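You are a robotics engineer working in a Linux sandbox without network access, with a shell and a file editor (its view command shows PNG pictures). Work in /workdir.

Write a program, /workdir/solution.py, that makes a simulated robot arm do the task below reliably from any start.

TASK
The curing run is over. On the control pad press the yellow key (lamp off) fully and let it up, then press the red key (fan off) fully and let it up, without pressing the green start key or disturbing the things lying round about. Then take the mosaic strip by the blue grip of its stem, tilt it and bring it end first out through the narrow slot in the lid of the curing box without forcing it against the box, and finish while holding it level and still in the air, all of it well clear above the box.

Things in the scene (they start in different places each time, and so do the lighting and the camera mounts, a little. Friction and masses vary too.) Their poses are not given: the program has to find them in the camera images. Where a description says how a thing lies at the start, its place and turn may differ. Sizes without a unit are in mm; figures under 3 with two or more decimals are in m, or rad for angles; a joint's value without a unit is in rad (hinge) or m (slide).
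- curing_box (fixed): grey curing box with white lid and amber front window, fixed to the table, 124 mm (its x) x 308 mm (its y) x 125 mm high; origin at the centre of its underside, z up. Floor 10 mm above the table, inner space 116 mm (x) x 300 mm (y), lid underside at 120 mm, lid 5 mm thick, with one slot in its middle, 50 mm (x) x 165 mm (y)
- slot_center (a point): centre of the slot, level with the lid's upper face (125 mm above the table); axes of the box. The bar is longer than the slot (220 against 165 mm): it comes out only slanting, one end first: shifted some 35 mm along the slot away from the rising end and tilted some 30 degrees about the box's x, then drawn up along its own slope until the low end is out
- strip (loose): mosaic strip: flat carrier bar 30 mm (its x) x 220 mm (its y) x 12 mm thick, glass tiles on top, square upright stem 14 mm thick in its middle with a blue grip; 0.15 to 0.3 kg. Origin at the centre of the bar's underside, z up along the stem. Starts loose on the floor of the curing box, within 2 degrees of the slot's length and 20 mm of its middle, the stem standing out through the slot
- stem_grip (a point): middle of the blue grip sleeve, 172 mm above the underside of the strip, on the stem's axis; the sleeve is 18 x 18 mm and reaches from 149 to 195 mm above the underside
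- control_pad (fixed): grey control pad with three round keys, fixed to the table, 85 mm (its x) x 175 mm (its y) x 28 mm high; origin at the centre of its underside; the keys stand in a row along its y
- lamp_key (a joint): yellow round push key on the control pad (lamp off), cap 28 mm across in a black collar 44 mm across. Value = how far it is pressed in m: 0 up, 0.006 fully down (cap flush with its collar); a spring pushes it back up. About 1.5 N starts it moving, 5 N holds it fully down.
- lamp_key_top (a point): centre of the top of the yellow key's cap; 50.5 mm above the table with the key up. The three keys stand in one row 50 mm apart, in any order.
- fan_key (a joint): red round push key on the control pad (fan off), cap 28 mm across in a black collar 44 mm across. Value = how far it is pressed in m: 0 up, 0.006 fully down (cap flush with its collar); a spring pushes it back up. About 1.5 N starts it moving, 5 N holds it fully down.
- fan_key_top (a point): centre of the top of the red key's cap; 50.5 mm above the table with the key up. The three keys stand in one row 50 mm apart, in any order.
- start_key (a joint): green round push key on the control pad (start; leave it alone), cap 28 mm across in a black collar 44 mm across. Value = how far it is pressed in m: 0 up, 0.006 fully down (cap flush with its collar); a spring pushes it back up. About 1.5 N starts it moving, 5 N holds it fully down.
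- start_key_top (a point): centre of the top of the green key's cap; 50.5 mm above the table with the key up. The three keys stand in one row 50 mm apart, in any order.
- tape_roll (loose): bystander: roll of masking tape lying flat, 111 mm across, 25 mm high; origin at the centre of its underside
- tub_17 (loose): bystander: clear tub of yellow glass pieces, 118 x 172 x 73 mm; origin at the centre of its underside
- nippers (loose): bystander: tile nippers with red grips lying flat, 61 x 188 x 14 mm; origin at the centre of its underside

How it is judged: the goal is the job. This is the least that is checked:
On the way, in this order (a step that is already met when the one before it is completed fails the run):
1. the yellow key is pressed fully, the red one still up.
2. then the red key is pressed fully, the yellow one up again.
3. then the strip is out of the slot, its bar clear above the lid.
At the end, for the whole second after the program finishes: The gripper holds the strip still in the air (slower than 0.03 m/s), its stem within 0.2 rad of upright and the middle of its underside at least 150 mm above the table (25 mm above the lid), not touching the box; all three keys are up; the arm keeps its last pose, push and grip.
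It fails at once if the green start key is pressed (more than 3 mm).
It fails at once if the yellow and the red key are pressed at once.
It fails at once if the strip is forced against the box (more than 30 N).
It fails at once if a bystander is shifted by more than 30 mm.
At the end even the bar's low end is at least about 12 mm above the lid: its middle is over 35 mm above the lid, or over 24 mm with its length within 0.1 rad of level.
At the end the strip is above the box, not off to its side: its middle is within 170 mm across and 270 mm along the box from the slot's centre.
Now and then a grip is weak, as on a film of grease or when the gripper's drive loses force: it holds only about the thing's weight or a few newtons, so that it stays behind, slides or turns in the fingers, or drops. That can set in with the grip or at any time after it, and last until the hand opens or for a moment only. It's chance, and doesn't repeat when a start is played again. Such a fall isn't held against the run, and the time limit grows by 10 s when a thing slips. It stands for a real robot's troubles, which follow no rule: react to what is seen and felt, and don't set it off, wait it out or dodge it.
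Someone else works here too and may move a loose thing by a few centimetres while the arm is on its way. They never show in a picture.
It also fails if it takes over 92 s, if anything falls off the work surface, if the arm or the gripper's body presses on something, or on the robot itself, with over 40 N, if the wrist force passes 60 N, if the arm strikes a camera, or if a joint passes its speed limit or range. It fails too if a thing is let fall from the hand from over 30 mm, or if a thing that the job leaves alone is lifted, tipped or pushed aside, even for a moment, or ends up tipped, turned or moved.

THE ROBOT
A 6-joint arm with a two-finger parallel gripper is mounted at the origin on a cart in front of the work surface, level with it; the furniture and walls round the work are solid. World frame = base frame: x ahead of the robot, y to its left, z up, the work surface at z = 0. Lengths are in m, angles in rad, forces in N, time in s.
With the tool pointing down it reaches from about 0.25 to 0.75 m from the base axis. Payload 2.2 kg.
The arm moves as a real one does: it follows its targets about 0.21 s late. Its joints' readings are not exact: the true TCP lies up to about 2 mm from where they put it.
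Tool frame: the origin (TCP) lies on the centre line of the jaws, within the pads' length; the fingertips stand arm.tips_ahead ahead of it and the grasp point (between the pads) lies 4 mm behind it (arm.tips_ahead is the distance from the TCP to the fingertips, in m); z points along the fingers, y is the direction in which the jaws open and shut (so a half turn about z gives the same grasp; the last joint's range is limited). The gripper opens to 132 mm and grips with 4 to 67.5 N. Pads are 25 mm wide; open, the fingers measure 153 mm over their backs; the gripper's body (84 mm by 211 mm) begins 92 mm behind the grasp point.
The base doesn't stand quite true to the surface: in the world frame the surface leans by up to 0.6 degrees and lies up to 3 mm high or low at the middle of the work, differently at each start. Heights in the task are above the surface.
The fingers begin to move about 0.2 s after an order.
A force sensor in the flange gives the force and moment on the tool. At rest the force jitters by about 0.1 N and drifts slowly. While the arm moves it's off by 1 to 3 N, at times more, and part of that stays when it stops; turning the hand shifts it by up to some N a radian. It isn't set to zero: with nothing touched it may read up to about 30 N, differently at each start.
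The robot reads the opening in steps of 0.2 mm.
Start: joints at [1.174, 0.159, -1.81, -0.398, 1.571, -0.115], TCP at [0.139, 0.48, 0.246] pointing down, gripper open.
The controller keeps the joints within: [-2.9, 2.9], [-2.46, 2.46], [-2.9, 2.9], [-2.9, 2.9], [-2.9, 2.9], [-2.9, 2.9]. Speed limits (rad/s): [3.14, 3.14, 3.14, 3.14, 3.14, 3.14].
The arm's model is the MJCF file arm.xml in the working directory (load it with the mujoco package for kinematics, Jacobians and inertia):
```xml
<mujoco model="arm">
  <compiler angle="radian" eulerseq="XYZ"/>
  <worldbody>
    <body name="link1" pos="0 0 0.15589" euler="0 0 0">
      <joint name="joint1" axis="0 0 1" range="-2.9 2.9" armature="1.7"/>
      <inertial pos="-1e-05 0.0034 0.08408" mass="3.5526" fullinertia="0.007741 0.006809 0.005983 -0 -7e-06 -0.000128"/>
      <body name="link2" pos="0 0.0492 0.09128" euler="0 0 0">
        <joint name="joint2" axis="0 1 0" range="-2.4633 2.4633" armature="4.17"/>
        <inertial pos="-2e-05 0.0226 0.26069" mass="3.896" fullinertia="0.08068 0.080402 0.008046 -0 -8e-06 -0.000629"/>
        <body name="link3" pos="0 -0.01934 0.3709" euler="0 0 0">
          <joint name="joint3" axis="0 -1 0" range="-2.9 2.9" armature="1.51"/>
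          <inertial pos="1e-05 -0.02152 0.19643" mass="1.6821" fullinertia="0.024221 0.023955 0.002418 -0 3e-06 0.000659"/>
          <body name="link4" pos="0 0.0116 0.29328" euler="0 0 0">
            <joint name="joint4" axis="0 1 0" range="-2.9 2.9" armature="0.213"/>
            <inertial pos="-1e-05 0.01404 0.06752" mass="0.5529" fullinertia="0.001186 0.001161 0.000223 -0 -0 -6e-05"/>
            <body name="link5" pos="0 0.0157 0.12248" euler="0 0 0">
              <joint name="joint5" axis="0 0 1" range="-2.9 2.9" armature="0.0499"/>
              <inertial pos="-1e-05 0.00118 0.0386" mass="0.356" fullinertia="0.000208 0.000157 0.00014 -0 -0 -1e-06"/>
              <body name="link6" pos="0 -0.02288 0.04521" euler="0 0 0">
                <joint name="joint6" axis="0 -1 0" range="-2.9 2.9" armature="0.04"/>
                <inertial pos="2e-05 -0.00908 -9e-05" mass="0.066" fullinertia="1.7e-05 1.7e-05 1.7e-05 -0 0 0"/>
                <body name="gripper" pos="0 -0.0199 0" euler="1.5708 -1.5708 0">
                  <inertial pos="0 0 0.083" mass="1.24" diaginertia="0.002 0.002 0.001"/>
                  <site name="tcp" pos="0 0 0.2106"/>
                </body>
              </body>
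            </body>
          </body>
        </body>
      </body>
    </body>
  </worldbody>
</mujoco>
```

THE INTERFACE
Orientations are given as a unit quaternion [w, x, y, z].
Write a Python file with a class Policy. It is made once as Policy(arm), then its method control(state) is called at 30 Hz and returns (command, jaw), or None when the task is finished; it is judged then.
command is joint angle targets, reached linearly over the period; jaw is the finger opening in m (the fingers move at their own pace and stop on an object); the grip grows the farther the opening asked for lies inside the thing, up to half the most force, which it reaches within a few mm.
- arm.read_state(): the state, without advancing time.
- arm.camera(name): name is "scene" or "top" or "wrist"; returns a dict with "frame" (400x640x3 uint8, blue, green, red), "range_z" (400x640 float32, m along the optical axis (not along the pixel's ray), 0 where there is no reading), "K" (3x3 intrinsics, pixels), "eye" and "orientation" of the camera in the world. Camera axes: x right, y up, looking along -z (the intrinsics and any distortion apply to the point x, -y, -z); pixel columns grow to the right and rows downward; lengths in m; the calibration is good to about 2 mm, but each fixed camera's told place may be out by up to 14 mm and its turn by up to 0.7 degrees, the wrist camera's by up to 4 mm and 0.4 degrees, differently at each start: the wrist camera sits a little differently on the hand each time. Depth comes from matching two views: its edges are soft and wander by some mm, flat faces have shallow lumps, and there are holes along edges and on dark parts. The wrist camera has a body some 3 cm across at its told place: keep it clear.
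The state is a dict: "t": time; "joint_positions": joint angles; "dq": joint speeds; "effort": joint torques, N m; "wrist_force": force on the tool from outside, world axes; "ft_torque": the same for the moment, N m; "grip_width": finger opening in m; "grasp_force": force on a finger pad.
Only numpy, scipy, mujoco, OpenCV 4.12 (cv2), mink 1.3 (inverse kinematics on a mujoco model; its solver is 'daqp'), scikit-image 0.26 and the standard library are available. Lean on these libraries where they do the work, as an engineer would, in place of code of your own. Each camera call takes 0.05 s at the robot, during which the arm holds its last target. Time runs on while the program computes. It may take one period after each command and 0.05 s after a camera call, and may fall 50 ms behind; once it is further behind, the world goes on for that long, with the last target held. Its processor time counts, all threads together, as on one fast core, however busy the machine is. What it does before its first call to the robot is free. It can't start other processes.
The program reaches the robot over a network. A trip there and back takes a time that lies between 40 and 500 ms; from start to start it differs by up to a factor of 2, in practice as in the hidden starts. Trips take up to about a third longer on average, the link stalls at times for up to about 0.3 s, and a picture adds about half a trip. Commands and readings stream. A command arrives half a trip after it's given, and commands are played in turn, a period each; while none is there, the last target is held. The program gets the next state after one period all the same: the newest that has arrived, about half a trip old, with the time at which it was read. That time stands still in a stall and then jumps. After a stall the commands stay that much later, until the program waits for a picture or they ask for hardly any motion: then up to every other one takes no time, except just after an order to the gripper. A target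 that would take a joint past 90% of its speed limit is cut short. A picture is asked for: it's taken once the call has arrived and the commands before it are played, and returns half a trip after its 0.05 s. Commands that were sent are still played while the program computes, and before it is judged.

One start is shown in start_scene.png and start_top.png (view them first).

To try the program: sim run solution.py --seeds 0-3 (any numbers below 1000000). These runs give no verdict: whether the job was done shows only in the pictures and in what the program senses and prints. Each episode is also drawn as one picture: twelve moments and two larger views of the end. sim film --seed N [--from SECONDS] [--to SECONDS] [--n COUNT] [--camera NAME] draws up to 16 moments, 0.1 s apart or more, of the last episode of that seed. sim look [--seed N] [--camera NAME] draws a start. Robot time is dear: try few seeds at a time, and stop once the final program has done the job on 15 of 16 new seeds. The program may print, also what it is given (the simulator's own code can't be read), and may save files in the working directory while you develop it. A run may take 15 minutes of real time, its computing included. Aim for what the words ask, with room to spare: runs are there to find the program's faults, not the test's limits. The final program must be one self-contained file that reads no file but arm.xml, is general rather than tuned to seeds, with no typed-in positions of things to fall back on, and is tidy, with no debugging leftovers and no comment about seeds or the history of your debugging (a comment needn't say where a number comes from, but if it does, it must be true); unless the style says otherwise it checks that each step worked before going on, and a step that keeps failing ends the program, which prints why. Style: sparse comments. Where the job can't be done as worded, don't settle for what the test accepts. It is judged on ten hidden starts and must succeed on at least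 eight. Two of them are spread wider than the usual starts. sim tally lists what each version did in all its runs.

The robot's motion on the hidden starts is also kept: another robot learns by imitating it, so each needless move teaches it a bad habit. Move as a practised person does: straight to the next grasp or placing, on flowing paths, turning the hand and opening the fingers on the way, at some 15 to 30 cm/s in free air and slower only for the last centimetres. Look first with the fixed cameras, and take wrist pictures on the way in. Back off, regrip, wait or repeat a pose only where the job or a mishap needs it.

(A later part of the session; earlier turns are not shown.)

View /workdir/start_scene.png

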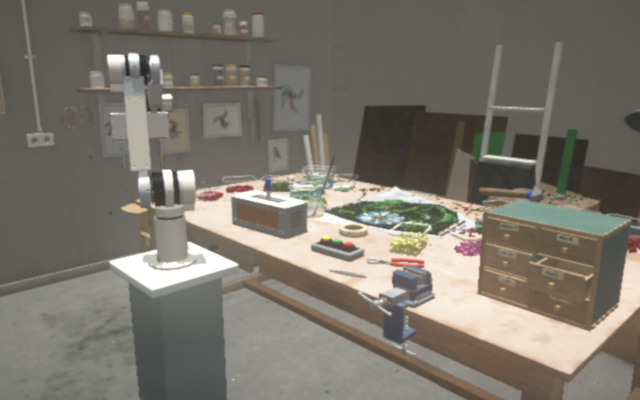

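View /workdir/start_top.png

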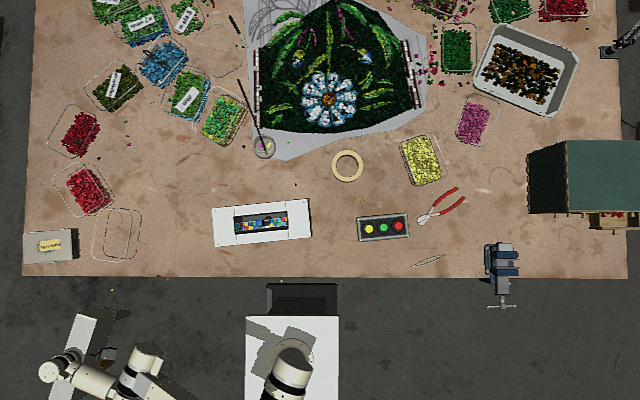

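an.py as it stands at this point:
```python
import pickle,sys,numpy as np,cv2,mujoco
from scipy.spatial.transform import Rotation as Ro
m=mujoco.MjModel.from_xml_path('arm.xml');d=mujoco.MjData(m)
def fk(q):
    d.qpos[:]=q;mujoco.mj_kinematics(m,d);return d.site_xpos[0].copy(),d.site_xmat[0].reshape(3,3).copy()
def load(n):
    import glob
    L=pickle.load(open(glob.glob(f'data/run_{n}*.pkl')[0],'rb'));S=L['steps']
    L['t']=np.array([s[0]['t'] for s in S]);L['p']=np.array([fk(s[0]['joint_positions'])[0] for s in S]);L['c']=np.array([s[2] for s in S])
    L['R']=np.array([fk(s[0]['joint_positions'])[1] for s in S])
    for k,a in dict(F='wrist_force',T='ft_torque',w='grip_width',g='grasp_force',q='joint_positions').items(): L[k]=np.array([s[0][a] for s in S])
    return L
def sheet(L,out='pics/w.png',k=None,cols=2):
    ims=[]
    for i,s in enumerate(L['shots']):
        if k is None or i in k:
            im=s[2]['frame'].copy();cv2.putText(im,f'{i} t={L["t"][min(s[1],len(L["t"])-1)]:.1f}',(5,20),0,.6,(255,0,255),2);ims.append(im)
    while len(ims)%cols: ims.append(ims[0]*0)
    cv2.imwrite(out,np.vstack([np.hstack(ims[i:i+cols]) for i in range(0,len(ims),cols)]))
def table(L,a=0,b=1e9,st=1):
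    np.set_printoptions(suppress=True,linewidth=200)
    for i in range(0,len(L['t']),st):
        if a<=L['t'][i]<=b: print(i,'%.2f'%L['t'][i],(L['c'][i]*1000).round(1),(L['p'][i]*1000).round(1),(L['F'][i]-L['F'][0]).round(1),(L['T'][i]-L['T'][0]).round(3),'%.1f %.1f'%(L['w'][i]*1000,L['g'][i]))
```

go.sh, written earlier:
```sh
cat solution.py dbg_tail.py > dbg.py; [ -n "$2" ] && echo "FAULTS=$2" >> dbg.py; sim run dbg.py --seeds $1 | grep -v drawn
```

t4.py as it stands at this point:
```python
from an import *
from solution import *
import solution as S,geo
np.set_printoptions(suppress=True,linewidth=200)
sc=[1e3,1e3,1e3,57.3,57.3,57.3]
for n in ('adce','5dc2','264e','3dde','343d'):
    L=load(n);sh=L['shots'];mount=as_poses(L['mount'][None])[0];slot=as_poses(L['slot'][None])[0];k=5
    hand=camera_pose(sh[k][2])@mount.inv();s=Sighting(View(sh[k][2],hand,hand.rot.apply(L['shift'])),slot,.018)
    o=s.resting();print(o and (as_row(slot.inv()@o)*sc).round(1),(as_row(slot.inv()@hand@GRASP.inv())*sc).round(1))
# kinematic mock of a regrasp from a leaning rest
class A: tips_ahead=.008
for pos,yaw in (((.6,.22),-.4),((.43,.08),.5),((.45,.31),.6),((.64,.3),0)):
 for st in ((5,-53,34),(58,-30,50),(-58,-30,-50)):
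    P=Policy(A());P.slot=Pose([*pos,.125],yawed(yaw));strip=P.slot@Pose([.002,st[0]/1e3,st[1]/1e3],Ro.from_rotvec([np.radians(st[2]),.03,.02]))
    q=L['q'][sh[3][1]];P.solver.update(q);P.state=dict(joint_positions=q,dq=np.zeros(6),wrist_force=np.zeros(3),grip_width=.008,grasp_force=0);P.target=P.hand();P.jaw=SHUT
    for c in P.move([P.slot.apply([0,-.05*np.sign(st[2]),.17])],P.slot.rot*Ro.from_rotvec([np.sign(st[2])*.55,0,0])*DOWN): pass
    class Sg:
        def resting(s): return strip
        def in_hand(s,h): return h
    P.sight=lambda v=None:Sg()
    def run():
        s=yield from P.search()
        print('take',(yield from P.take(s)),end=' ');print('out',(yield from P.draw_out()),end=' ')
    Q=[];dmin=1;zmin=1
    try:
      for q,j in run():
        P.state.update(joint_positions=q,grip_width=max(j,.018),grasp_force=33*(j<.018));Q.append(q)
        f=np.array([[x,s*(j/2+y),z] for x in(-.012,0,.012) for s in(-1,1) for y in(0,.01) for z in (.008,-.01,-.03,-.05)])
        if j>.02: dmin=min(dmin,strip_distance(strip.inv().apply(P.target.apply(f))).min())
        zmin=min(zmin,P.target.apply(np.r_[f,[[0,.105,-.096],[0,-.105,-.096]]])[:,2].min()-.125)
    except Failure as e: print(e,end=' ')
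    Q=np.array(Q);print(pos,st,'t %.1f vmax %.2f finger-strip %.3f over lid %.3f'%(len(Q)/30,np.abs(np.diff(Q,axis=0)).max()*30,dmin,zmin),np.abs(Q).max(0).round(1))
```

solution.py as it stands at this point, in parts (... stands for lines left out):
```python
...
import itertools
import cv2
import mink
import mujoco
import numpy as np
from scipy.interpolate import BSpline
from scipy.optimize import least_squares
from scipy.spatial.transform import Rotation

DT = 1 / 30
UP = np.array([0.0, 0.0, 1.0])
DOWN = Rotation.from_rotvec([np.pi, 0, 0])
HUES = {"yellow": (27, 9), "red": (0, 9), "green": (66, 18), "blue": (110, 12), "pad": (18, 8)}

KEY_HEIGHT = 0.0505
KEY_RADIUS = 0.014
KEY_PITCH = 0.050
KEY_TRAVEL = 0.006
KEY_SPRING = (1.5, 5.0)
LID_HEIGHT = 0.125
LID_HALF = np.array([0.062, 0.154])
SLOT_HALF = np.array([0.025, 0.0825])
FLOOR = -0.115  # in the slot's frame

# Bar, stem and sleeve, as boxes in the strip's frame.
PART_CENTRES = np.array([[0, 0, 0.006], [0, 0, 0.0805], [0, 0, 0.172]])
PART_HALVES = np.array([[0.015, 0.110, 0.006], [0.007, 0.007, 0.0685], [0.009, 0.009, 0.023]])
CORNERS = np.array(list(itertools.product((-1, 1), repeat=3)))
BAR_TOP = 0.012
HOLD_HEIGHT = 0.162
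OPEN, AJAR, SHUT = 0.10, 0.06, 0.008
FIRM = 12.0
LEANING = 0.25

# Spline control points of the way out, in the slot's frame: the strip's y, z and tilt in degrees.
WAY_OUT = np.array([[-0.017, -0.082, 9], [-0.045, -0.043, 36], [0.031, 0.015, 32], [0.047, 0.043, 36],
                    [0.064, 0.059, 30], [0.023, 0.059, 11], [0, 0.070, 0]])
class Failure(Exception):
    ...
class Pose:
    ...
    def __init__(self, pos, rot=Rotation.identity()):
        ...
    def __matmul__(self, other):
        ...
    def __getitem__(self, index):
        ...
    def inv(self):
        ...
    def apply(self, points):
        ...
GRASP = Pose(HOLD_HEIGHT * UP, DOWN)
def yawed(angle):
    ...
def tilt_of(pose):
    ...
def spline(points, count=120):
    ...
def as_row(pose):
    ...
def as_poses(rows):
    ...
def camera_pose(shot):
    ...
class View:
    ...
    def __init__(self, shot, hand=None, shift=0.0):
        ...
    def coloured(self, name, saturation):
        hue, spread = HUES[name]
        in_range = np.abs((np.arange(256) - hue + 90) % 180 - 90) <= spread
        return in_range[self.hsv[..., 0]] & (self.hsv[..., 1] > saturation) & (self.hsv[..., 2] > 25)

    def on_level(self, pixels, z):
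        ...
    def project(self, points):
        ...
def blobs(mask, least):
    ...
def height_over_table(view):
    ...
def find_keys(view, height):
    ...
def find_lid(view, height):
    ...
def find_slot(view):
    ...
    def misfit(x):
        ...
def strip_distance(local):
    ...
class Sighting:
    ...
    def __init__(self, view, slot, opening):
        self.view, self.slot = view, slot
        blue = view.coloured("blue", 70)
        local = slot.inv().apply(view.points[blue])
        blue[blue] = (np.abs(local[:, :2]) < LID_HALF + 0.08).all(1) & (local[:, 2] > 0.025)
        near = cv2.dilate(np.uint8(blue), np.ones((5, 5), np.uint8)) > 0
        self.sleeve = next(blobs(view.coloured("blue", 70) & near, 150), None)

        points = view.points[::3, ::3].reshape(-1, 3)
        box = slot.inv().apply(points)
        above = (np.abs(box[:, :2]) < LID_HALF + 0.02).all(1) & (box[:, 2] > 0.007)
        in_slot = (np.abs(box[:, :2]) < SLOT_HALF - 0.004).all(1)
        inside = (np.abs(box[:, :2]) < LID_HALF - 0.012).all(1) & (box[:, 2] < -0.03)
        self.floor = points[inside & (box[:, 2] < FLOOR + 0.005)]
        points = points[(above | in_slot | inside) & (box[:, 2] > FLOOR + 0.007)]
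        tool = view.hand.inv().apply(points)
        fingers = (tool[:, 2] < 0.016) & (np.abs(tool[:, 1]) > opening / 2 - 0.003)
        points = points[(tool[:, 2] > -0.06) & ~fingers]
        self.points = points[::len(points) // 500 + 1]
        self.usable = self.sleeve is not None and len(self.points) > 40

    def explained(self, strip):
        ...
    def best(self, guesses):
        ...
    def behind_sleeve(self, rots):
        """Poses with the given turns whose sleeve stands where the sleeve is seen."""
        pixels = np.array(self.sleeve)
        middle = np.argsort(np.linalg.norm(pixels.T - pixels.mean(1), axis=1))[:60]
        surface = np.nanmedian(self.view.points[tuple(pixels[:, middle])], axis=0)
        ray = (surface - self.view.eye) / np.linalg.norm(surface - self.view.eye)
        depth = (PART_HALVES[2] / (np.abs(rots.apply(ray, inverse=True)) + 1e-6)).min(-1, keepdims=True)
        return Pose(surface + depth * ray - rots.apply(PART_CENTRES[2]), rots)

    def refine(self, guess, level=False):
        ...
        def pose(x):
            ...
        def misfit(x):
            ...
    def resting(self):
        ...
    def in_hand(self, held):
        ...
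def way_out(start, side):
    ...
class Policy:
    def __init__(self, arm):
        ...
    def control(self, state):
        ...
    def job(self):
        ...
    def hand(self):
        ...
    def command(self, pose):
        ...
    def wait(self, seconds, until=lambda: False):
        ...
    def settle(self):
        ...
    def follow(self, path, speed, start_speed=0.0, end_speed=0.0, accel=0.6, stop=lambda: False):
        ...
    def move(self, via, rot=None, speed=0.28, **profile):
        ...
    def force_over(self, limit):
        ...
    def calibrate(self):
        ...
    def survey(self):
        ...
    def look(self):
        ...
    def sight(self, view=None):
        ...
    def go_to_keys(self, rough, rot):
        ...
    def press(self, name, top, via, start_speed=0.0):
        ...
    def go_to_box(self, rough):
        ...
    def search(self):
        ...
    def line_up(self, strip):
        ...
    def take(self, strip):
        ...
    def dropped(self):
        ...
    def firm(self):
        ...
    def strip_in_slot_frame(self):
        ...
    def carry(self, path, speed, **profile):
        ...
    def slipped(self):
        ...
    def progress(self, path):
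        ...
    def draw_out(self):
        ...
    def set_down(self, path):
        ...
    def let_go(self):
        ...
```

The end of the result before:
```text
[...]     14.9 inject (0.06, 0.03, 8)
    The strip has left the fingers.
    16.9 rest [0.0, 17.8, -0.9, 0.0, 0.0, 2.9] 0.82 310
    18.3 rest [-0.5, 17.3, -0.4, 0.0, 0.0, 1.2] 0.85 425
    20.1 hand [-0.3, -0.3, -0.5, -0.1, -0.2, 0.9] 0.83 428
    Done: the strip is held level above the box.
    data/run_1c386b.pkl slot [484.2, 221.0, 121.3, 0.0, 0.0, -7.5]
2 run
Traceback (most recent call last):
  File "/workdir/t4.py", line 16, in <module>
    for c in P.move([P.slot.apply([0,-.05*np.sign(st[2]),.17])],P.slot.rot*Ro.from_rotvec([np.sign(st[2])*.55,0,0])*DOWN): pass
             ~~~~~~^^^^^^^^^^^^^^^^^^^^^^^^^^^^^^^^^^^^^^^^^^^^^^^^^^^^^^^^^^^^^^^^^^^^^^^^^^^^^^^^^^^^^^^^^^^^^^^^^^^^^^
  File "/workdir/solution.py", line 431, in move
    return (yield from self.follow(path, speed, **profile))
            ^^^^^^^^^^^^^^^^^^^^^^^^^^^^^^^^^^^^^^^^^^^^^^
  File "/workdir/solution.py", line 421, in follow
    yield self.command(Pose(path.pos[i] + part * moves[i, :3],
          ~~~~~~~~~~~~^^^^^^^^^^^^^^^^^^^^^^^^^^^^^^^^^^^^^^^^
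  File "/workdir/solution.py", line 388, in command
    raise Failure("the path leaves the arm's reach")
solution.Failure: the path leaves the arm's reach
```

```bash
cd /workdir; sed -i 's/,(-58,-30,-50)):/,(0,-115,0),(0,0,0)):/; s/((.64,.3),0)):/((.66,.25),0),((.36,.1),-.7)):/; s/\[0,-.05\*np.sign(st\[2\]),.17\]/[0,-.05*np.sign(st[2]),.17+.06*(st[1]==0)]/' t4.py; python t4.py | tail -n +6
```

```bash
cd /workdir; sed -n '/^class Policy/,$p' solution.py; awk 'length>120' solution.py
```

```text
take True out True (0.6, 0.22) (5, -53, 34) t 5.6 vmax 1.18 finger-strip 0.018 over lid 0.052 [0.3 0.5 1.9 0.9 2.2 0.7]
take True out True (0.6, 0.22) (58, -30, 50) t 6.0 vmax 1.18 finger-strip 0.021 over lid 0.038 [0.3 0.5 2.  1.2 2.4 0.7]
take True out True (0.6, 0.22) (0, -115, 0) t 5.8 vmax 1.19 finger-strip 0.041 over lid 0.039 [0.3 0.6 2.  0.9 2.1 0.7]
take True out True (0.6, 0.22) (0, 0, 0) t 3.0 vmax 0.85 finger-strip 0.041 over lid 0.154 [0.3 0.5 1.1 0.3 1.6 0.7]
take True out True (0.43, 0.08) (5, -53, 34) t 5.6 vmax 0.82 finger-strip 0.018 over lid 0.052 [0.4 0.4 1.8 0.5 2.  1. ]
take True out True (0.43, 0.08) (58, -30, 50) t 6.0 vmax 0.92 finger-strip 0.021 over lid 0.038 [0.4 0.6 1.8 0.8 2.1 1.1]
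take True out True (0.43, 0.08) (0, -115, 0) t 5.8 vmax 0.82 finger-strip 0.041 over lid 0.039 [0.3 0.3 2.1 0.7 2.  0.9]
take True out True (0.43, 0.08) (0, 0, 0) t 3.0 vmax 0.63 finger-strip 0.041 over lid 0.154 [0.1 0.2 1.8 0.2 1.6 0.5]
take True out True (0.45, 0.31) (5, -53, 34) t 5.6 vmax 0.82 finger-strip 0.018 over lid 0.052 [0.5 0.5 1.5 0.3 2.1 0.7]
take True out True (0.45, 0.31) (58, -30, 50) t 6.0 vmax 0.81 finger-strip 0.021 over lid 0.038 [0.5 0.6 1.5 0.6 2.3 0.9]
take True out True (0.45, 0.31) (0, -115, 0) t 5.8 vmax 0.82 finger-strip 0.041 over lid 0.039 [0.5 0.4 1.7 0.5 2.1 0.6]
take True out True (0.45, 0.31) (0, 0, 0) t 3.0 vmax 0.65 finger-strip 0.041 over lid 0.154 [0.5 0.3 1.5 0.2 1.6 0.1]
take True out True (0.66, 0.25) (5, -53, 34) t 5.6 vmax 1.00 finger-strip 0.018 over lid 0.052 [0.3 0.8 1.3 0.3 2.2 0.3]
take True out True (0.66, 0.25) (58, -30, 50) t 6.0 vmax 1.00 finger-strip 0.021 over lid 0.038 [0.3 0.8 1.3 0.3 2.4 0.3]
take True out True (0.66, 0.25) (0, -115, 0) t 5.8 vmax 1.00 finger-strip 0.041 over lid 0.039 [0.3 0.8 1.3 0.4 2.2 0.3]
the path leaves the arm's reach (0.66, 0.25) (0, 0, 0) t 0.4 vmax 4.18 finger-strip 0.049 over lid 0.222 [0.3 0.9 0.5 0.6 1.6 0.3]
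take True out True (0.36, 0.1) (5, -53, 34) t 5.6 vmax 1.39 finger-strip 0.018 over lid 0.052 [0.8 0.7 2.7 0.6 2.2 0.9]
take True out True (0.36, 0.1) (58, -30, 50) t 6.0 vmax 1.66 finger-strip 0.021 over lid 0.038 [1.  0.7 2.8 0.7 2.4 0.9]
take True out True (0.36, 0.1) (0, -115, 0) t 5.8 vmax 0.94 finger-strip 0.041 over lid 0.039 [0.7 0.7 2.6 0.7 2.2 0.9]
take True out True (0.36, 0.1) (0, 0, 0) t 3.0 vmax 0.64 finger-strip 0.041 over lid 0.154 [0.2 0.3 2.  0.2 1.6 0.9]
```

```text
class Policy:
    def __init__(self, arm):
        self.arm = arm
        model = mujoco.MjModel.from_xml_path("arm.xml")
        self.solver, self.sensed = mink.Configuration(model), mink.Configuration(model)
        self.task = mink.FrameTask("tcp", "site", 1.0, 0.3)
        self.limits = [mink.ConfigurationLimit(model)]
        self.camera_shift = np.zeros(3)
        self.state = self.target = self.jaw = self.mount = self.slot = self.held = None
        self.steps = self.job()

    def control(self, state):
        self.state = state
        try:
            return next(self.steps, None)
        except Failure as why:
            print("Stopped:", why)
            return None

    def job(self):
        self.solver.update(self.state["joint_positions"])
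        self.target = self.hand()
        self.calibrate()
        rough, lid = self.survey()
        self.jaw = 0.0
        keys = yield from self.go_to_keys(rough["yellow"], lid.rot * DOWN)
        yield from self.press("yellow", keys["yellow"], [], start_speed=0.08)
        yield from self.press("red", keys["red"], [self.target.pos + 0.045 * UP])
        strip = yield from self.go_to_box(lid.pos + keys["yellow"] - rough["yellow"])
        for _ in range(6):
            if strip is None:
                strip = yield from self.search()
            if (yield from self.take(strip)) and (yield from self.draw_out()):
                print("Done: the strip is held level above the box.")
                return
            strip = yield from self.let_go()
        raise Failure("the strip could not be held in six tries")

    # Motion

    def hand(self):
        self.sensed.update(self.state["joint_positions"])
        pose = self.sensed.get_transform_frame_to_world("tcp", "site")
        return Pose(pose.translation().copy(), Rotation.from_matrix(pose.rotation().as_matrix()))

    def command(self, pose):
        self.task.set_target(mink.SE3(np.r_[pose.rot.as_quat(scalar_first=True), pose.pos]))
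        for _ in range(2):
            velocity = mink.solve_ik(self.solver, [self.task], DT, "daqp", damping=1e-5, limits=self.limits)
            self.solver.integrate_inplace(velocity, DT)
        if np.linalg.norm(self.task.compute_error(self.solver)[:3]) > 0.005:
            raise Failure("the path leaves the arm's reach")
        self.target = pose
        return self.solver.q.copy(), self.jaw

    def wait(self, seconds, until=lambda: False):
        for _ in range(round(seconds / DT)):
            if until():
                return True
            yield self.solver.q.copy(), self.jaw
        return False

    def settle(self):
        yield from self.wait(1.0, lambda: np.linalg.norm(self.hand().pos - self.target.pos) < 0.003
                             and np.abs(self.state["dq"]).max() < 0.04)

    def follow(self, path, speed, start_speed=0.0, end_speed=0.0, accel=0.6, stop=lambda: False):
        """Run along a stack of poses within a speed and an acceleration; False if stopped on the way."""
        turns = (path.rot[1:] * path.rot[:-1].inv()).as_rotvec()
        moves = np.c_[np.diff(path.pos, axis=0), 0.22 * turns]
        ds = np.linalg.norm(moves, axis=1) + 1e-9
        bend = np.linalg.norm(np.diff(moves / ds[:, None], axis=0), axis=1) / ds[1:]
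        v = np.minimum(speed, np.r_[start_speed, np.sqrt(accel / (bend + 1e-6)), end_speed])
        for i in range(len(ds)):
            v[i + 1] = min(v[i + 1], np.sqrt(v[i] ** 2 + 2 * accel * ds[i]))
        for i in reversed(range(len(ds))):
            v[i] = min(v[i], np.sqrt(v[i + 1] ** 2 + 2 * accel * ds[i]))
        times = np.r_[0, np.cumsum(2 * ds / (v[1:] + v[:-1]))]
        for t in np.linspace(0, times[-1], int(np.ceil(times[-1] / DT)) + 1)[1:]:
            if stop():
                return False
            i = min(np.searchsorted(times, t), len(ds)) - 1
            t -= times[i]
            part = t * (v[i] + (v[i + 1] - v[i]) * t / (2 * (times[i + 1] - times[i]))) / ds[i]
            yield self.command(Pose(path.pos[i] + part * moves[i, :3],
                                    Rotation.from_rotvec(part * turns[i]) * path.rot[i]))
        return True

    def move(self, via, rot=None, speed=0.28, **profile):
        """Curve to the last point of via, drawn towards the others, turning the hand on the way."""
        points = spline([self.target.pos, *via])
        turn = np.zeros(3) if rot is None else (rot * self.target.rot.inv()).as_rotvec()
        share = np.sin(np.linspace(0, np.pi / 2, len(points)))[:, None]
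        path = Pose(points, Rotation.from_rotvec(share * turn) * self.target.rot)
        return (yield from self.follow(path, speed, **profile))

    def force_over(self, limit):
        rest = self.state["wrist_force"].copy()
        return lambda: np.linalg.norm(self.state["wrist_force"] - rest) > limit

    # Looking

    def calibrate(self):
        """Find the wrist camera's offset on the hand from the two finger pads that it sees."""
        shot = self.arm.camera("wrist")
        self.mount = self.target.inv() @ camera_pose(shot)
        view = View(shot)
        points = view.points[view.coloured("pad", 100) & (view.depth > 0) & (view.depth < 0.25)]
        points = self.target.inv().apply(points)
        pads = [points[side * points[:, 1] > 0.05] for side in (-1, 1)]
        if min(map(len, pads)) > 500:
            seen = np.mean([[np.percentile(p[:, 0], 98), np.median(p[:, 1]), np.percentile(p[:, 2], 2)]
                            for p in pads], axis=0)
            self.camera_shift = np.clip([0.0115, 0, -0.0535] - seen, -0.005, 0.005)

    def survey(self):
        for _ in range(4):
            view = View(self.arm.camera("top"))
            height = height_over_table(view)
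            keys, lid = find_keys(view, height), find_lid(view, height)
            if keys and lid:
                return keys, lid
        raise Failure("the top camera does not show the keys and the box")

    def look(self):
        shot = self.arm.camera("wrist")
        hand = camera_pose(shot) @ self.mount.inv()
        return View(shot, hand, hand.rot.apply(self.camera_shift))

    def sight(self, view=None):
        return Sighting(view or self.look(), self.slot, self.state["grip_width"])

    # Keys

    def go_to_keys(self, rough, rot):
        back = -rot.apply([0.03, 0, 0])
        spot = np.r_[rough[:2], KEY_HEIGHT + 0.105] + back
        via = [(1 - share) * self.target.pos[:2] + share * spot[:2] for share in (0.45, 0.88)]
        via = [np.r_[p * max(1, 0.38 / np.linalg.norm(p)), 0.28] for p in via]
        yield from self.move([*via, spot], rot, end_speed=0.08)
        for _ in range(3):
            view = self.look()
            keys = find_keys(view, view.points[..., 2])
            if keys:
                return keys
            yield from self.move([self.target.pos + 0.5 * back + 0.03 * UP])
        raise Failure("the wrist camera does not show the keys")

    def press(self, name, top, via, start_speed=0.0):
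        """Push a key to its stop, whose height follows from the spring's force at the first touch."""
        top = top + self.arm.tips_ahead * UP
        yield from self.move([*via, top + 0.035 * UP, top + 0.006 * UP], start_speed=start_speed, end_speed=0.03)
        goal, touched, rest = top[2] - 0.004, False, [self.state["wrist_force"][2]]
        while self.target.pos[2] > top[2] - 0.016:
            wrist, fingers = self.state["wrist_force"][2], 2 * self.state["grasp_force"]
            push = max(fingers, wrist - np.median(rest[-12:]) - 1)
            if not touched and (fingers > 0.8 or push > 4):
                left = np.interp(fingers, KEY_SPRING, [KEY_TRAVEL, 0])
                touched, goal = True, min(self.hand().pos[2], top[2] + 0.005) - left
            if not touched:
                rest.append(wrist)
            elif push > 7 and self.hand().pos[2] < goal + 0.003:
                yield from self.wait(0.1)
                return
            elif push > 25:
                break
            step = np.clip(self.target.pos[2] - goal, (0.002 if touched else 0.005) * DT, 0.03 * DT)
            yield self.command(Pose(self.target.pos - step * UP, self.target.rot))
        yield from self.move([top + 0.03 * UP])
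        raise Failure(f"the {name} key did not go down to its stop")

    # Strip

    def go_to_box(self, rough):
        back = -self.target.rot.apply([0.02, 0, 0])
        start, spot = self.target.pos, np.r_[rough[:2], 0.28] + back
        crest = np.r_[0.7 * start[:2] + 0.3 * spot[:2], 0.31]
        for command in self.move([start + 0.1 * UP, crest, spot], end_speed=0.06):
            if self.target.pos[2] > 0.15:
                self.jaw = OPEN
            yield command
        for _ in range(3):
            view = self.look()
            self.slot = find_slot(view)
            if self.slot:
                return self.sight(view).resting()
            yield from self.move([self.target.pos + back + 0.02 * UP])
        raise Failure("the wrist camera does not show the slot")

    def search(self):
        """Draw the hand back from the strip and look for it from above the slot."""
        self.jaw = OPEN
        clear = self.target.apply(-0.06 * UP)
        spot = self.slot.apply([-0.035, 0, 0])
        spot[2] = max(clear[2], spot[2] + 0.17)
        yield from self.move([clear, np.r_[clear[:2], spot[2]], spot], self.slot.rot * DOWN, speed=0.2)
        for _ in range(3):
            yield from self.settle()
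            strip = self.sight().resting()
            if strip:
                return strip
            yield from self.move([self.target.apply([-0.02, 0, -0.015])])
        raise Failure("the strip is not in sight, upright or leaning, in or on the box")

    def line_up(self, strip):
        """Bring the hand onto the stem's axis, some way off, unless it can go straight in from where it is."""
        off = (strip @ GRASP).inv() @ self.target
        if off.rot.magnitude() < 0.3 and np.hypot(*off.pos[:2]) < max(self.jaw / 2, -0.6 * off.pos[2]):
            return strip
        if self.target.pos[2] < strip.apply(PART_CENTRES[2])[2] + 0.06:
            strip = yield from self.search()
        if tilt_of(strip) > 1.05:
            raise Failure("the strip has fallen over")
        grasp = strip @ GRASP
        ready = grasp.apply(-0.09 * UP)
        self.jaw = AJAR if tilt_of(strip) > LEANING else OPEN
        yield from self.move([np.r_[ready[:2], max(ready[2], self.target.pos[2])], ready], grasp.rot, speed=0.22)
        return strip

    def take(self, strip):
        """Bring the jaws round the sleeve, along the bar's length, and close them."""
        for _ in range(4):
            grasp = (yield from self.line_up(strip)) @ GRASP
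            away = min(grasp.inv().apply(self.target.pos)[2], 0)
            via = [grasp.apply(share * away * UP) for share in (0.6, 0.35, 0)]
            if not (yield from self.move(via, grasp.rot, speed=0.15, start_speed=0.04, accel=0.4,
                                         stop=self.force_over(10))):
                print("The hand met something on its way to the sleeve.")
                yield from self.move([self.hand().apply(-0.02 * UP)])
                return False
            strip = self.sight().resting()
            if strip is None:
                return False
            off = (strip @ GRASP).inv() @ self.target
            if np.abs(off.pos).max() < 0.004 and off.rot.magnitude() < 0.1:
                break
        else:
            return False
        # Closing centres the sleeve between the pads and squares it to them.
        swing = Rotation.from_rotvec(off.rot.inv().as_rotvec() * [0, 1, 0])
        self.held = Pose(-off.pos * [1, 0, 1], swing) @ GRASP.inv()
        self.jaw = SHUT
        firm = yield from self.wait(1.5, self.firm)
        if not firm:
            print("The fingers have no firm hold.")
        return firm

    def dropped(self):
        return self.state["grip_width"] < 0.013

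    def firm(self):
        return self.state["grasp_force"] > FIRM and 0.016 < self.state["grip_width"] < 0.021

    def strip_in_slot_frame(self):
        return self.slot.inv() @ self.target @ self.held

    def carry(self, path, speed, **profile):
        """Move the strip along poses in the slot's frame, easing onto them from where it is."""
        hands = self.slot @ path @ self.held.inv()
        gap = as_row(hands[0].inv() @ self.target)
        fade = np.clip(np.linspace(1, -2, len(hands.pos)), 0, 1)[:, None] ** 2
        return (yield from self.follow(hands @ as_poses(fade * gap), speed, accel=0.45, **profile))

    def slipped(self):
        """Look at the strip in the hand, and note its new place there if it has moved."""
        held = self.sight().in_hand(self.held)
        if held is None:
            return True
        change = (self.held @ GRASP).inv() @ held @ GRASP
        moved = abs(change.pos[2]) > 0.004 or change.rot.magnitude() > 0.07
        if moved:
            self.held = held
        return moved

    def progress(self, path):
        hand = (self.strip_in_slot_frame() @ GRASP).pos
        return np.linalg.norm((path @ GRASP).pos - hand, axis=1).argmin()

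    def draw_out(self):
        """Tilt the strip, check the grip, draw it out and check again; after a slip, set it down."""
        path = way_out(self.strip_in_slot_frame(), 1 if self.slot.pos[1] > 0 else -1)
        end = len(path.pos) - 1
        turn = np.abs((path @ GRASP).pos[:, 1]).argmax() if path.pos[0, 2] < FLOOR + 0.02 else 0
        jammed = self.force_over(14)
        at, pace = 0, 0.0
        for _ in range(5):
            goal, speed, end_speed = (turn, 0.15, 0.05) if at < turn else (end, 0.2, 0.0)
            done = yield from self.carry(path[min(at, goal - 2):goal + 1], speed, start_speed=pace,
                                         end_speed=end_speed, stop=lambda: not self.firm() or jammed())
            at, pace = (goal, end_speed) if done else (min(self.progress(path), end - 1), 0.0)
            if not pace:
                yield from self.settle()
            if self.dropped() or self.slipped():
                break
            if not pace:
                yield from self.wait(DT)
                if not self.firm() or jammed():
                    break
            if at == end:
                return True
        if self.dropped():
            print("The strip has left the fingers.")
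        else:
            print("The strip has slipped or caught, or the grip is weak; setting it down.")
            yield from self.set_down(path)
        return False

    def set_down(self, path):
        """Put the strip on the lid if it is already out, or else back the way it came."""
        strip = self.strip_in_slot_frame()
        if strip.apply(PART_CENTRES[0] + CORNERS * PART_HALVES[0])[:, 2].min() > 0.005:
            rest = Pose(np.zeros(3))
            way = as_poses(spline([as_row(strip), as_row(Pose(0.04 * UP)), as_row(Pose(0.015 * UP))]))
        else:
            rest = path[0]
            reached = self.progress(path)
            hover = np.argmax(path.pos[:, 2] > rest.pos[2] + 0.012)
            way = path[np.arange(reached, hover - 1, -1)] if reached > hover + 5 else None
        if way is not None:
            yield from self.carry(way, 0.14, stop=self.dropped)
            yield from self.settle()
        if not self.dropped():
            self.slipped()
            end = self.slot @ Pose(rest.pos + 0.002 * UP, rest.rot) @ self.held.inv()
            landed = self.force_over(7)
            yield from self.move([end.pos], end.rot, speed=0.03, stop=lambda: self.dropped() or landed())
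            yield from self.settle()

    def let_go(self):
        """Open the hand; the strip's pose if it still stands between the fingers."""
        if self.dropped():
            return None
        self.jaw = max(self.jaw, AJAR)
        yield from self.wait(1.0, lambda: self.state["grip_width"] > AJAR - 0.005)
        yield from self.wait(0.2)
        return self.sight().resting()
```

```bash
cd /workdir; python - <<'E'
s=open('solution.py').read()
def rep(a,b):
    global s
    assert s.count(a)==1,a
    s=s.replace(a,b)
rep("self.target.apply(-0.06 * UP)","self.target.apply(-0.045 * UP)")
rep("0.10, 0.06, 0.008","0.11, 0.06, 0.008")
rep("(self.hsv[..., 2] > 25)","(self.hsv[..., 2] > 18)")
rep('''        middle = np.argsort(np.linalg.norm(pixels.T - pixels.mean(1), axis=1))[:60]
        surface = np.nanmedian(self.view.points[tuple(pixels[:, middle])], axis=0)
''','''        points = self.view.points[self.sleeve][np.argsort(np.linalg.norm(pixels.T - pixels.mean(1), axis=1))]
        surface = np.median(points[np.isfinite(points[:, 2])][:60], axis=0)
''')
rep('''        blue = view.coloured("blue", 70)
        local = slot.inv().apply(view.points[blue])
        blue[blue] = (np.abs(local[:, :2]) < LID_HALF + 0.08).all(1) & (local[:, 2] > 0.025)
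        near = cv2.dilate(np.uint8(blue), np.ones((5, 5), np.uint8)) > 0
        self.sleeve = next(blobs(view.coloured("blue", 70) & near, 150), None)
''','''        blue = view.coloured("blue", 70)
        local = slot.inv().apply(view.points[blue])
        raised = np.zeros(blue.shape, np.uint8)
        raised[blue] = (np.abs(local[:, :2]) < LID_HALF + 0.08).all(1) & (local[:, 2] > 0.025)
        self.sleeve = next(blobs(blue & (cv2.dilate(raised, np.ones((5, 5), np.uint8)) > 0), 150), None)
''')
open('solution.py','w').write(s)
E
cat > t5.py <<'E'
from an import *
from solution import *
import glob
print(Pose([0,0,0]).apply(np.zeros((0,3))).shape)
for f in glob.glob('data/run_*.pkl'):
    L=load(f[9:15].split('.')[0])
    if 'mount' not in L: continue
    sh=L['shots'];mount=as_poses(L['mount'][None])[0];slot=as_poses(L['slot'][None])[0];E=[];V=[];Sa=[];H=[]
    for k in range(3,len(sh)):
        hand=camera_pose(sh[k][2])@mount.inv();w=L['w'][sh[k][1]]
        s=Sighting(View(sh[k][2],hand,hand.rot.apply(L['shift'])),slot,w)
        o=s.resting() if w>.03 else s.in_hand(GRASP.inv())
        E.append(0 if o is None else s.explained(o if w>.03 else hand@o))
        V.append(np.percentile(s.view.hsv[s.sleeve][:,2],20));Sa.append(np.percentile(s.view.hsv[s.sleeve][:,1],20));H.append((s.view.depth[s.sleeve]==0).mean())
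    v=View(sh[2][2]);ks=find_keys(v,v.points[...,2]);px=[v.hsv[tuple(v.project(p).round().astype(int)[::-1])].tolist() for p in ks.values()]
    v=View(sh[1][2]);ks=find_keys(v,height_over_table(v));p2=[v.hsv[tuple(v.project(p).round().astype(int)[::-1])].tolist() for p in ks.values()]
    print(f[9:15],'expl %.2f V %d S %d holes %.2f'%(min(E),min(V),min(Sa),max(H)),(L['shift']*1e3).round(1),px,p2)
E
python t5.py
```

```text
(0, 3)
1c386b expl 0.77 V 87 S 120 holes 0.08 [-0.4 -0.5  1.9] [[26, 154, 243], [1, 187, 214], [67, 139, 184]] [[24, 196, 206], [0, 209, 167], [67, 168, 137]]
343d43 expl 0.79 V 77 S 102 holes 0.11 [-0.8 -2.1  1.6] [[28, 144, 237], [1, 179, 224], [65, 133, 202]] [[29, 181, 211], [1, 208, 207], [66, 170, 179]]
dc87b9 expl 0.73 V 76 S 113 holes 0.06 [ 1.  -1.4  1.3] [[28, 126, 252], [2, 178, 136], [64, 125, 106]] [[26, 180, 241], [0, 207, 228], [65, 155, 183]]
264ee9 expl 0.75 V 56 S 178 holes 0.05 [-3.6 -1.4 -1.1] [[24, 155, 230], [1, 183, 201], [67, 123, 245]] [[31, 168, 203], [3, 198, 192], [66, 155, 198]]
5c9dda expl 0.82 V 70 S 81 holes 0.06 [-0.1  1.4  1.1] [[21, 169, 180], [2, 158, 144], [67, 115, 236]] [[27, 184, 209], [1, 198, 197], [65, 141, 165]]
adcee0 expl 0.80 V 58 S 179 holes 0.04 [-0.3 -1.6  3.4] [[30, 143, 230], [1, 188, 224], [66, 142, 197]] [[30, 163, 175], [2, 188, 172], [64, 151, 157]]
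6b5115 expl 0.80 V 87 S 113 holes 0.13 [-0.7 -2.7  2.1] [[22, 160, 198], [1, 155, 253], [66, 125, 220]] [[27, 168, 232], [2, 195, 225], [66, 144, 167]]
7efd4f expl 0.75 V 72 S 164 holes 0.06 [ 2.1 -1.   2.4] [[22, 164, 157], [1, 195, 115], [66, 140, 102]] [[26, 189, 232], [2, 212, 188], [65, 166, 161]]
c8bacf expl 0.72 V 70 S 110 holes 0.06 [1.3 0.  2.6] [[30, 140, 239], [1, 188, 206], [65, 134, 146]] [[31, 182, 210], [1, 206, 205], [67, 166, 161]]
453f2e expl 0.80 V 71 S 109 holes 0.10 [-1.3  3.   3.8] [[30, 124, 235], [2, 151, 230], [66, 128, 217]] [[30, 150, 197], [3, 184, 194], [65, 148, 171]]
3b7a6c expl 0.78 V 67 S 176 holes 0.06 [-2.9  0.   3.5] [[29, 147, 237], [1, 184, 233], [65, 141, 188]] [[27, 183, 188], [2, 205, 182], [62, 160, 140]]
3ddef7 expl 0.78 V 57 S 162 holes 0.11 [0.4 0.9 1.1] [[30, 130, 249], [2, 168, 243], [65, 141, 145]] [[32, 175, 213], [1, 204, 199], [65, 170, 188]]
5dc2b0 expl 0.81 V 64 S 121 holes 0.09 [-1.3 -0.4 -2.6] [[29, 145, 241], [1, 179, 237], [66, 135, 193]] [[31, 186, 207], [1, 196, 198], [65, 168, 175]]
ca4ed1 expl 0.71 V 72 S 162 holes 0.10 [ 1.7  2.2 -1.6] [[30, 118, 254], [1, 183, 240], [66, 142, 108]] [[30, 163, 236], [1, 194, 214], [64, 146, 154]]
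9dc432 expl 0.76 V 83 S 185 holes 0.11 [ 2.7 -1.7 -1.7] [[29, 132, 255], [1, 188, 238], [67, 140, 211]] [[26, 195, 230], [2, 221, 174], [67, 181, 145]]
246188 expl 0.80 V 58 S 186 holes 0.05 [-0.3  0.6  1.4] [[23, 166, 157], [1, 186, 235], [67, 141, 105]] [[31, 181, 189], [1, 198, 184], [65, 165, 164]]
446632 expl 0.73 V 68 S 185 holes 0.07 [-1.8 -0.1  3.3] [[30, 118, 253], [1, 166, 251], [68, 113, 245]] [[30, 175, 217], [2, 204, 211], [66, 152, 194]]
```

```bash
cd /workdir; sed -i 's/"yellow": (27, 9)/"yellow": (28, 12)/; s/view.coloured("blue", 70)/view.coloured("blue", 55)/' solution.py; python t5.py | cut -c1-40; sim run solution.py --seeds 100-107
```

```text
(0, 3)
1c386b expl 0.77 V 86 S 120 holes 0.08 [
343d43 expl 0.79 V 75 S 65 holes 0.09 [-
dc87b9 expl 0.73 V 76 S 111 holes 0.09 [
264ee9 expl 0.75 V 56 S 178 holes 0.05 [
5c9dda expl 0.82 V 69 S 72 holes 0.06 [-
adcee0 expl 0.80 V 58 S 179 holes 0.05 [
6b5115 expl 0.80 V 87 S 112 holes 0.14 [
7efd4f expl 0.75 V 71 S 163 holes 0.06 [
c8bacf expl 0.72 V 70 S 109 holes 0.06 [
453f2e expl 0.80 V 71 S 107 holes 0.12 [
3b7a6c expl 0.78 V 67 S 176 holes 0.07 [
3ddef7 expl 0.78 V 57 S 161 holes 0.12 [
5dc2b0 expl 0.81 V 64 S 121 holes 0.09 [
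ca4ed1 expl 0.71 V 72 S 161 holes 0.11 [
9dc432 expl 0.76 V 83 S 182 holes 0.11 [
246188 expl 0.80 V 58 S 186 holes 0.05 [
446632 expl 0.73 V 68 S 185 holes 0.07 [
seed 100: ran (17.62 s)
  peaks (forces smoothed over 0.04 s; joint_speed as a share of its limit): {'wrist_N': 12.87, 'joint_speed': 0.27}
  printed:
    Done: the strip is held level above the box.
seed 101: ran (17.94 s)
  peaks (forces smoothed over 0.04 s; joint_speed as a share of its limit): {'wrist_N': 12.96, 'joint_speed': 0.26}
  printed:
    Done: the strip is held level above the box.
seed 102: ran (18.19 s)
  peaks (forces smoothed over 0.04 s; joint_speed as a share of its limit): {'wrist_N': 14.93, 'joint_speed': 0.29}
  printed:
    Done: the strip is held level above the box.
seed 103: ran (17.91 s)
  peaks (forces smoothed over 0.04 s; joint_speed as a share of its limit): {'wrist_N': 13.34, 'joint_speed': 0.27}
  printed:
    Done: the strip is held level above the box.
seed 104: ran (17.42 s)
  peaks (forces smoothed over 0.04 s; joint_speed as a share of its limit): {'wrist_N': 14.76, 'joint_speed': 0.26}
  printed:
    Done: the strip is held level above the box.
seed 105: ran (16.99 s)
  peaks (forces smoothed over 0.04 s; joint_speed as a share of its limit): {'wrist_N': 15.35, 'joint_speed': 0.26}
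  printed:
    Done: the strip is held level above the box.
seed 106: ran (17.36 s)
  peaks (forces smoothed over 0.04 s; joint_speed as a share of its limit): {'wrist_N': 11.86, 'joint_speed': 0.26}
  printed:
    Done: the strip is held level above the box.
seed 107: ran (17.07 s)
  peaks (forces smoothed over 0.04 s; joint_speed as a share of its limit): {'wrist_N': 12.88, 'joint_speed': 0.27}
  printed:
    Done: the strip is held level above the box.
seed 100 drawn, picture: /workdir/pics/film_37_100.png
seed 101 drawn, picture: /workdir/pics/film_37_101.png
seed 102 drawn, picture: /workdir/pics/film_37_102.png
seed 103 drawn, picture: /workdir/pics/film_37_103.png
seed 104 drawn, picture: /workdir/pics/film_37_104.png
seed 105 drawn, picture: /workdir/pics/film_37_105.png
seed 106 drawn, picture: /workdir/pics/film_37_106.png
seed 107 drawn, picture: /workdir/pics/film_37_107.png
8 run
```

```bash
cd /workdir; sim run solution.py --seeds 108-115 | grep -v drawn; python - <<'E'
import cv2,glob,numpy as np
ims=[]
for s in range(100,116):
    im=cv2.imread(glob.glob(f'pics/film_*_{s}.png')[0]);a=cv2.resize(im[675:,:600],(320,240));b=cv2.resize(im[470:600,980:1120],(200,240))
    x=np.hstack([a,b]);cv2.putText(x,str(s),(130,20),0,.6,(0,255,255),2);ims.append(x)
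cv2.imwrite('pics/ends.png',np.vstack([np.hstack(ims[i:i+4]) for i in range(0,16,4)]))
E
sim tally | tail -8
```

View /workdir/pics/ends.png

```text
seed 108: ran (18.79 s)
  peaks (forces smoothed over 0.04 s; joint_speed as a share of its limit): {'wrist_N': 14.44, 'joint_speed': 0.31}
  printed:
    Done: the strip is held level above the box.
seed 109: ran (16.94 s)
  peaks (forces smoothed over 0.04 s; joint_speed as a share of its limit): {'wrist_N': 26.43, 'joint_speed': 0.28}
  printed:
    Done: the strip is held level above the box.
seed 110: ran (18.06 s)
  peaks (forces smoothed over 0.04 s; joint_speed as a share of its limit): {'wrist_N': 11.32, 'joint_speed': 0.26}
  printed:
    Done: the strip is held level above the box.
seed 111: ran (17.43 s)
  peaks (forces smoothed over 0.04 s; joint_speed as a share of its limit): {'wrist_N': 18.55, 'joint_speed': 0.27}
  printed:
    Done: the strip is held level above the box.
seed 112: ran (17.63 s)
  peaks (forces smoothed over 0.04 s; joint_speed as a share of its limit): {'wrist_N': 12.5, 'joint_speed': 0.24}
  printed:
    Done: the strip is held level above the box.
seed 113: ran (16.85 s)
  peaks (forces smoothed over 0.04 s; joint_speed as a share of its limit): {'wrist_N': 12.76, 'joint_speed': 0.24}
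  printed:
    Done: the strip is held level above the box.
seed 114: ran (16.55 s)
  peaks (forces smoothed over 0.04 s; joint_speed as a share of its limit): {'wrist_N': 15.05, 'joint_speed': 0.28}
  printed:
    Done: the strip is held level above the box.
seed 115: ran (18.17 s)
  peaks (forces smoothed over 0.04 s; joint_speed as a share of its limit): {'wrist_N': 10.41, 'joint_speed': 0.27}
  printed:
    Done: the strip is held level above the box.
8 run
version 5, dbg.py: 1 runs, on seeds 10; peak wrist force 26 N, highest fall 18 mm, largest shift of a thing to be left alone 0 mm
version 6, dbg.py: 1 runs, on seeds 11; peak wrist force 10 N, highest fall 56 mm, largest shift of a thing to be left alone 0 mm
version 7, dbg.py: 1 runs, on seeds 12; peak wrist force 17 N, highest fall 0 mm, largest shift of a thing to be left alone 0 mm
version 8, dbg.py: 3 runs, on seeds 13-15; peak wrist force 13 N, highest fall 47 mm, largest shift of a thing to be left alone 0 mm
version 9, dbg.py: 1 runs, on seeds 16; peak wrist force 17 N, highest fall 0 mm, largest shift of a thing to be left alone 0 mm
version 10, dbg.py: 2 runs, on seeds 17-18; peak wrist force 14 N, highest fall 0 mm, largest shift of a thing to be left alone 0 mm
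version 11, dbg.py: 2 runs, on seeds 19-20; peak wrist force 14 N, highest fall 31 mm, largest shift of a thing to be left alone 0 mm
version 12, solution.py as it stands: 16 runs, on seeds 100-115; peak wrist force 26 N, highest fall 0 mm, largest shift of a thing to be left alone 0 mm
```

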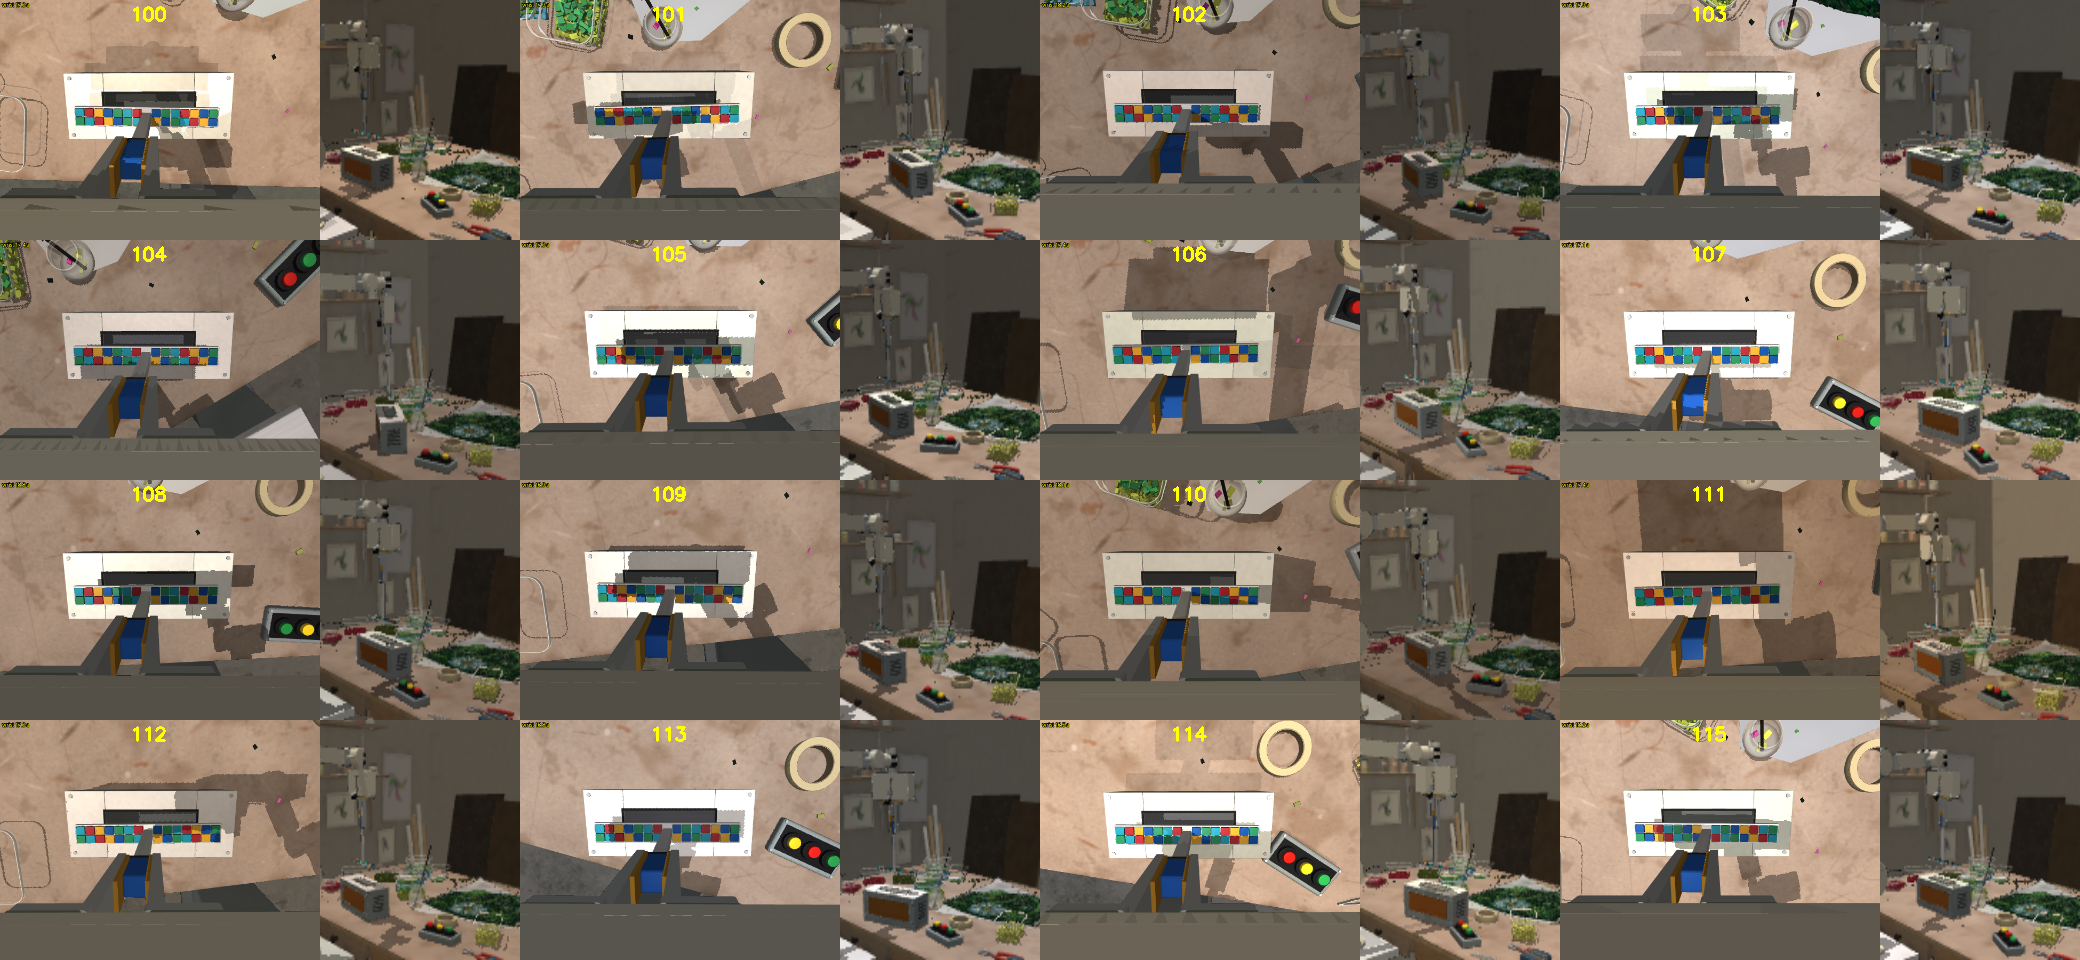

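```bash
cd /workdir; rm -rf data __pycache__ an.py clr.py dbg.py dbg_tail.py drop.py geo.py geo2.py go.sh k.py probe.py t?.py v.py v2.py; ls; grep -n "print(\|# " solution.py; sim tally | tail -1
```

```text
arm.xml
pics
solution.py
start_scene.png
start_top.png
26:FLOOR = -0.115  # in the slot's frame
28:# Bar, stem and sleeve, as boxes in the strip's frame.
38:# Spline control points of the way out, in the slot's frame: the strip's y, z and tilt in degrees.
353:            print("Stopped:", why)
370:                print("Done: the strip is held level above the box.")
375:    # Motion
437:    # Looking
469:    # Keys
508:    # Strip
564:                print("The hand met something on its way to the sleeve.")
575:        # Closing centres the sleeve between the pads and squares it to them.
581:            print("The fingers have no firm hold.")
638:            print("The strip has left the fingers.")
640:            print("The strip has slipped or caught, or the grip is weak; setting it down.")
version 12, solution.py as it stands: 16 runs, on seeds 100-115; peak wrist force 26 N, highest fall 0 mm, largest shift of a thing to be left alone 0 mm
```

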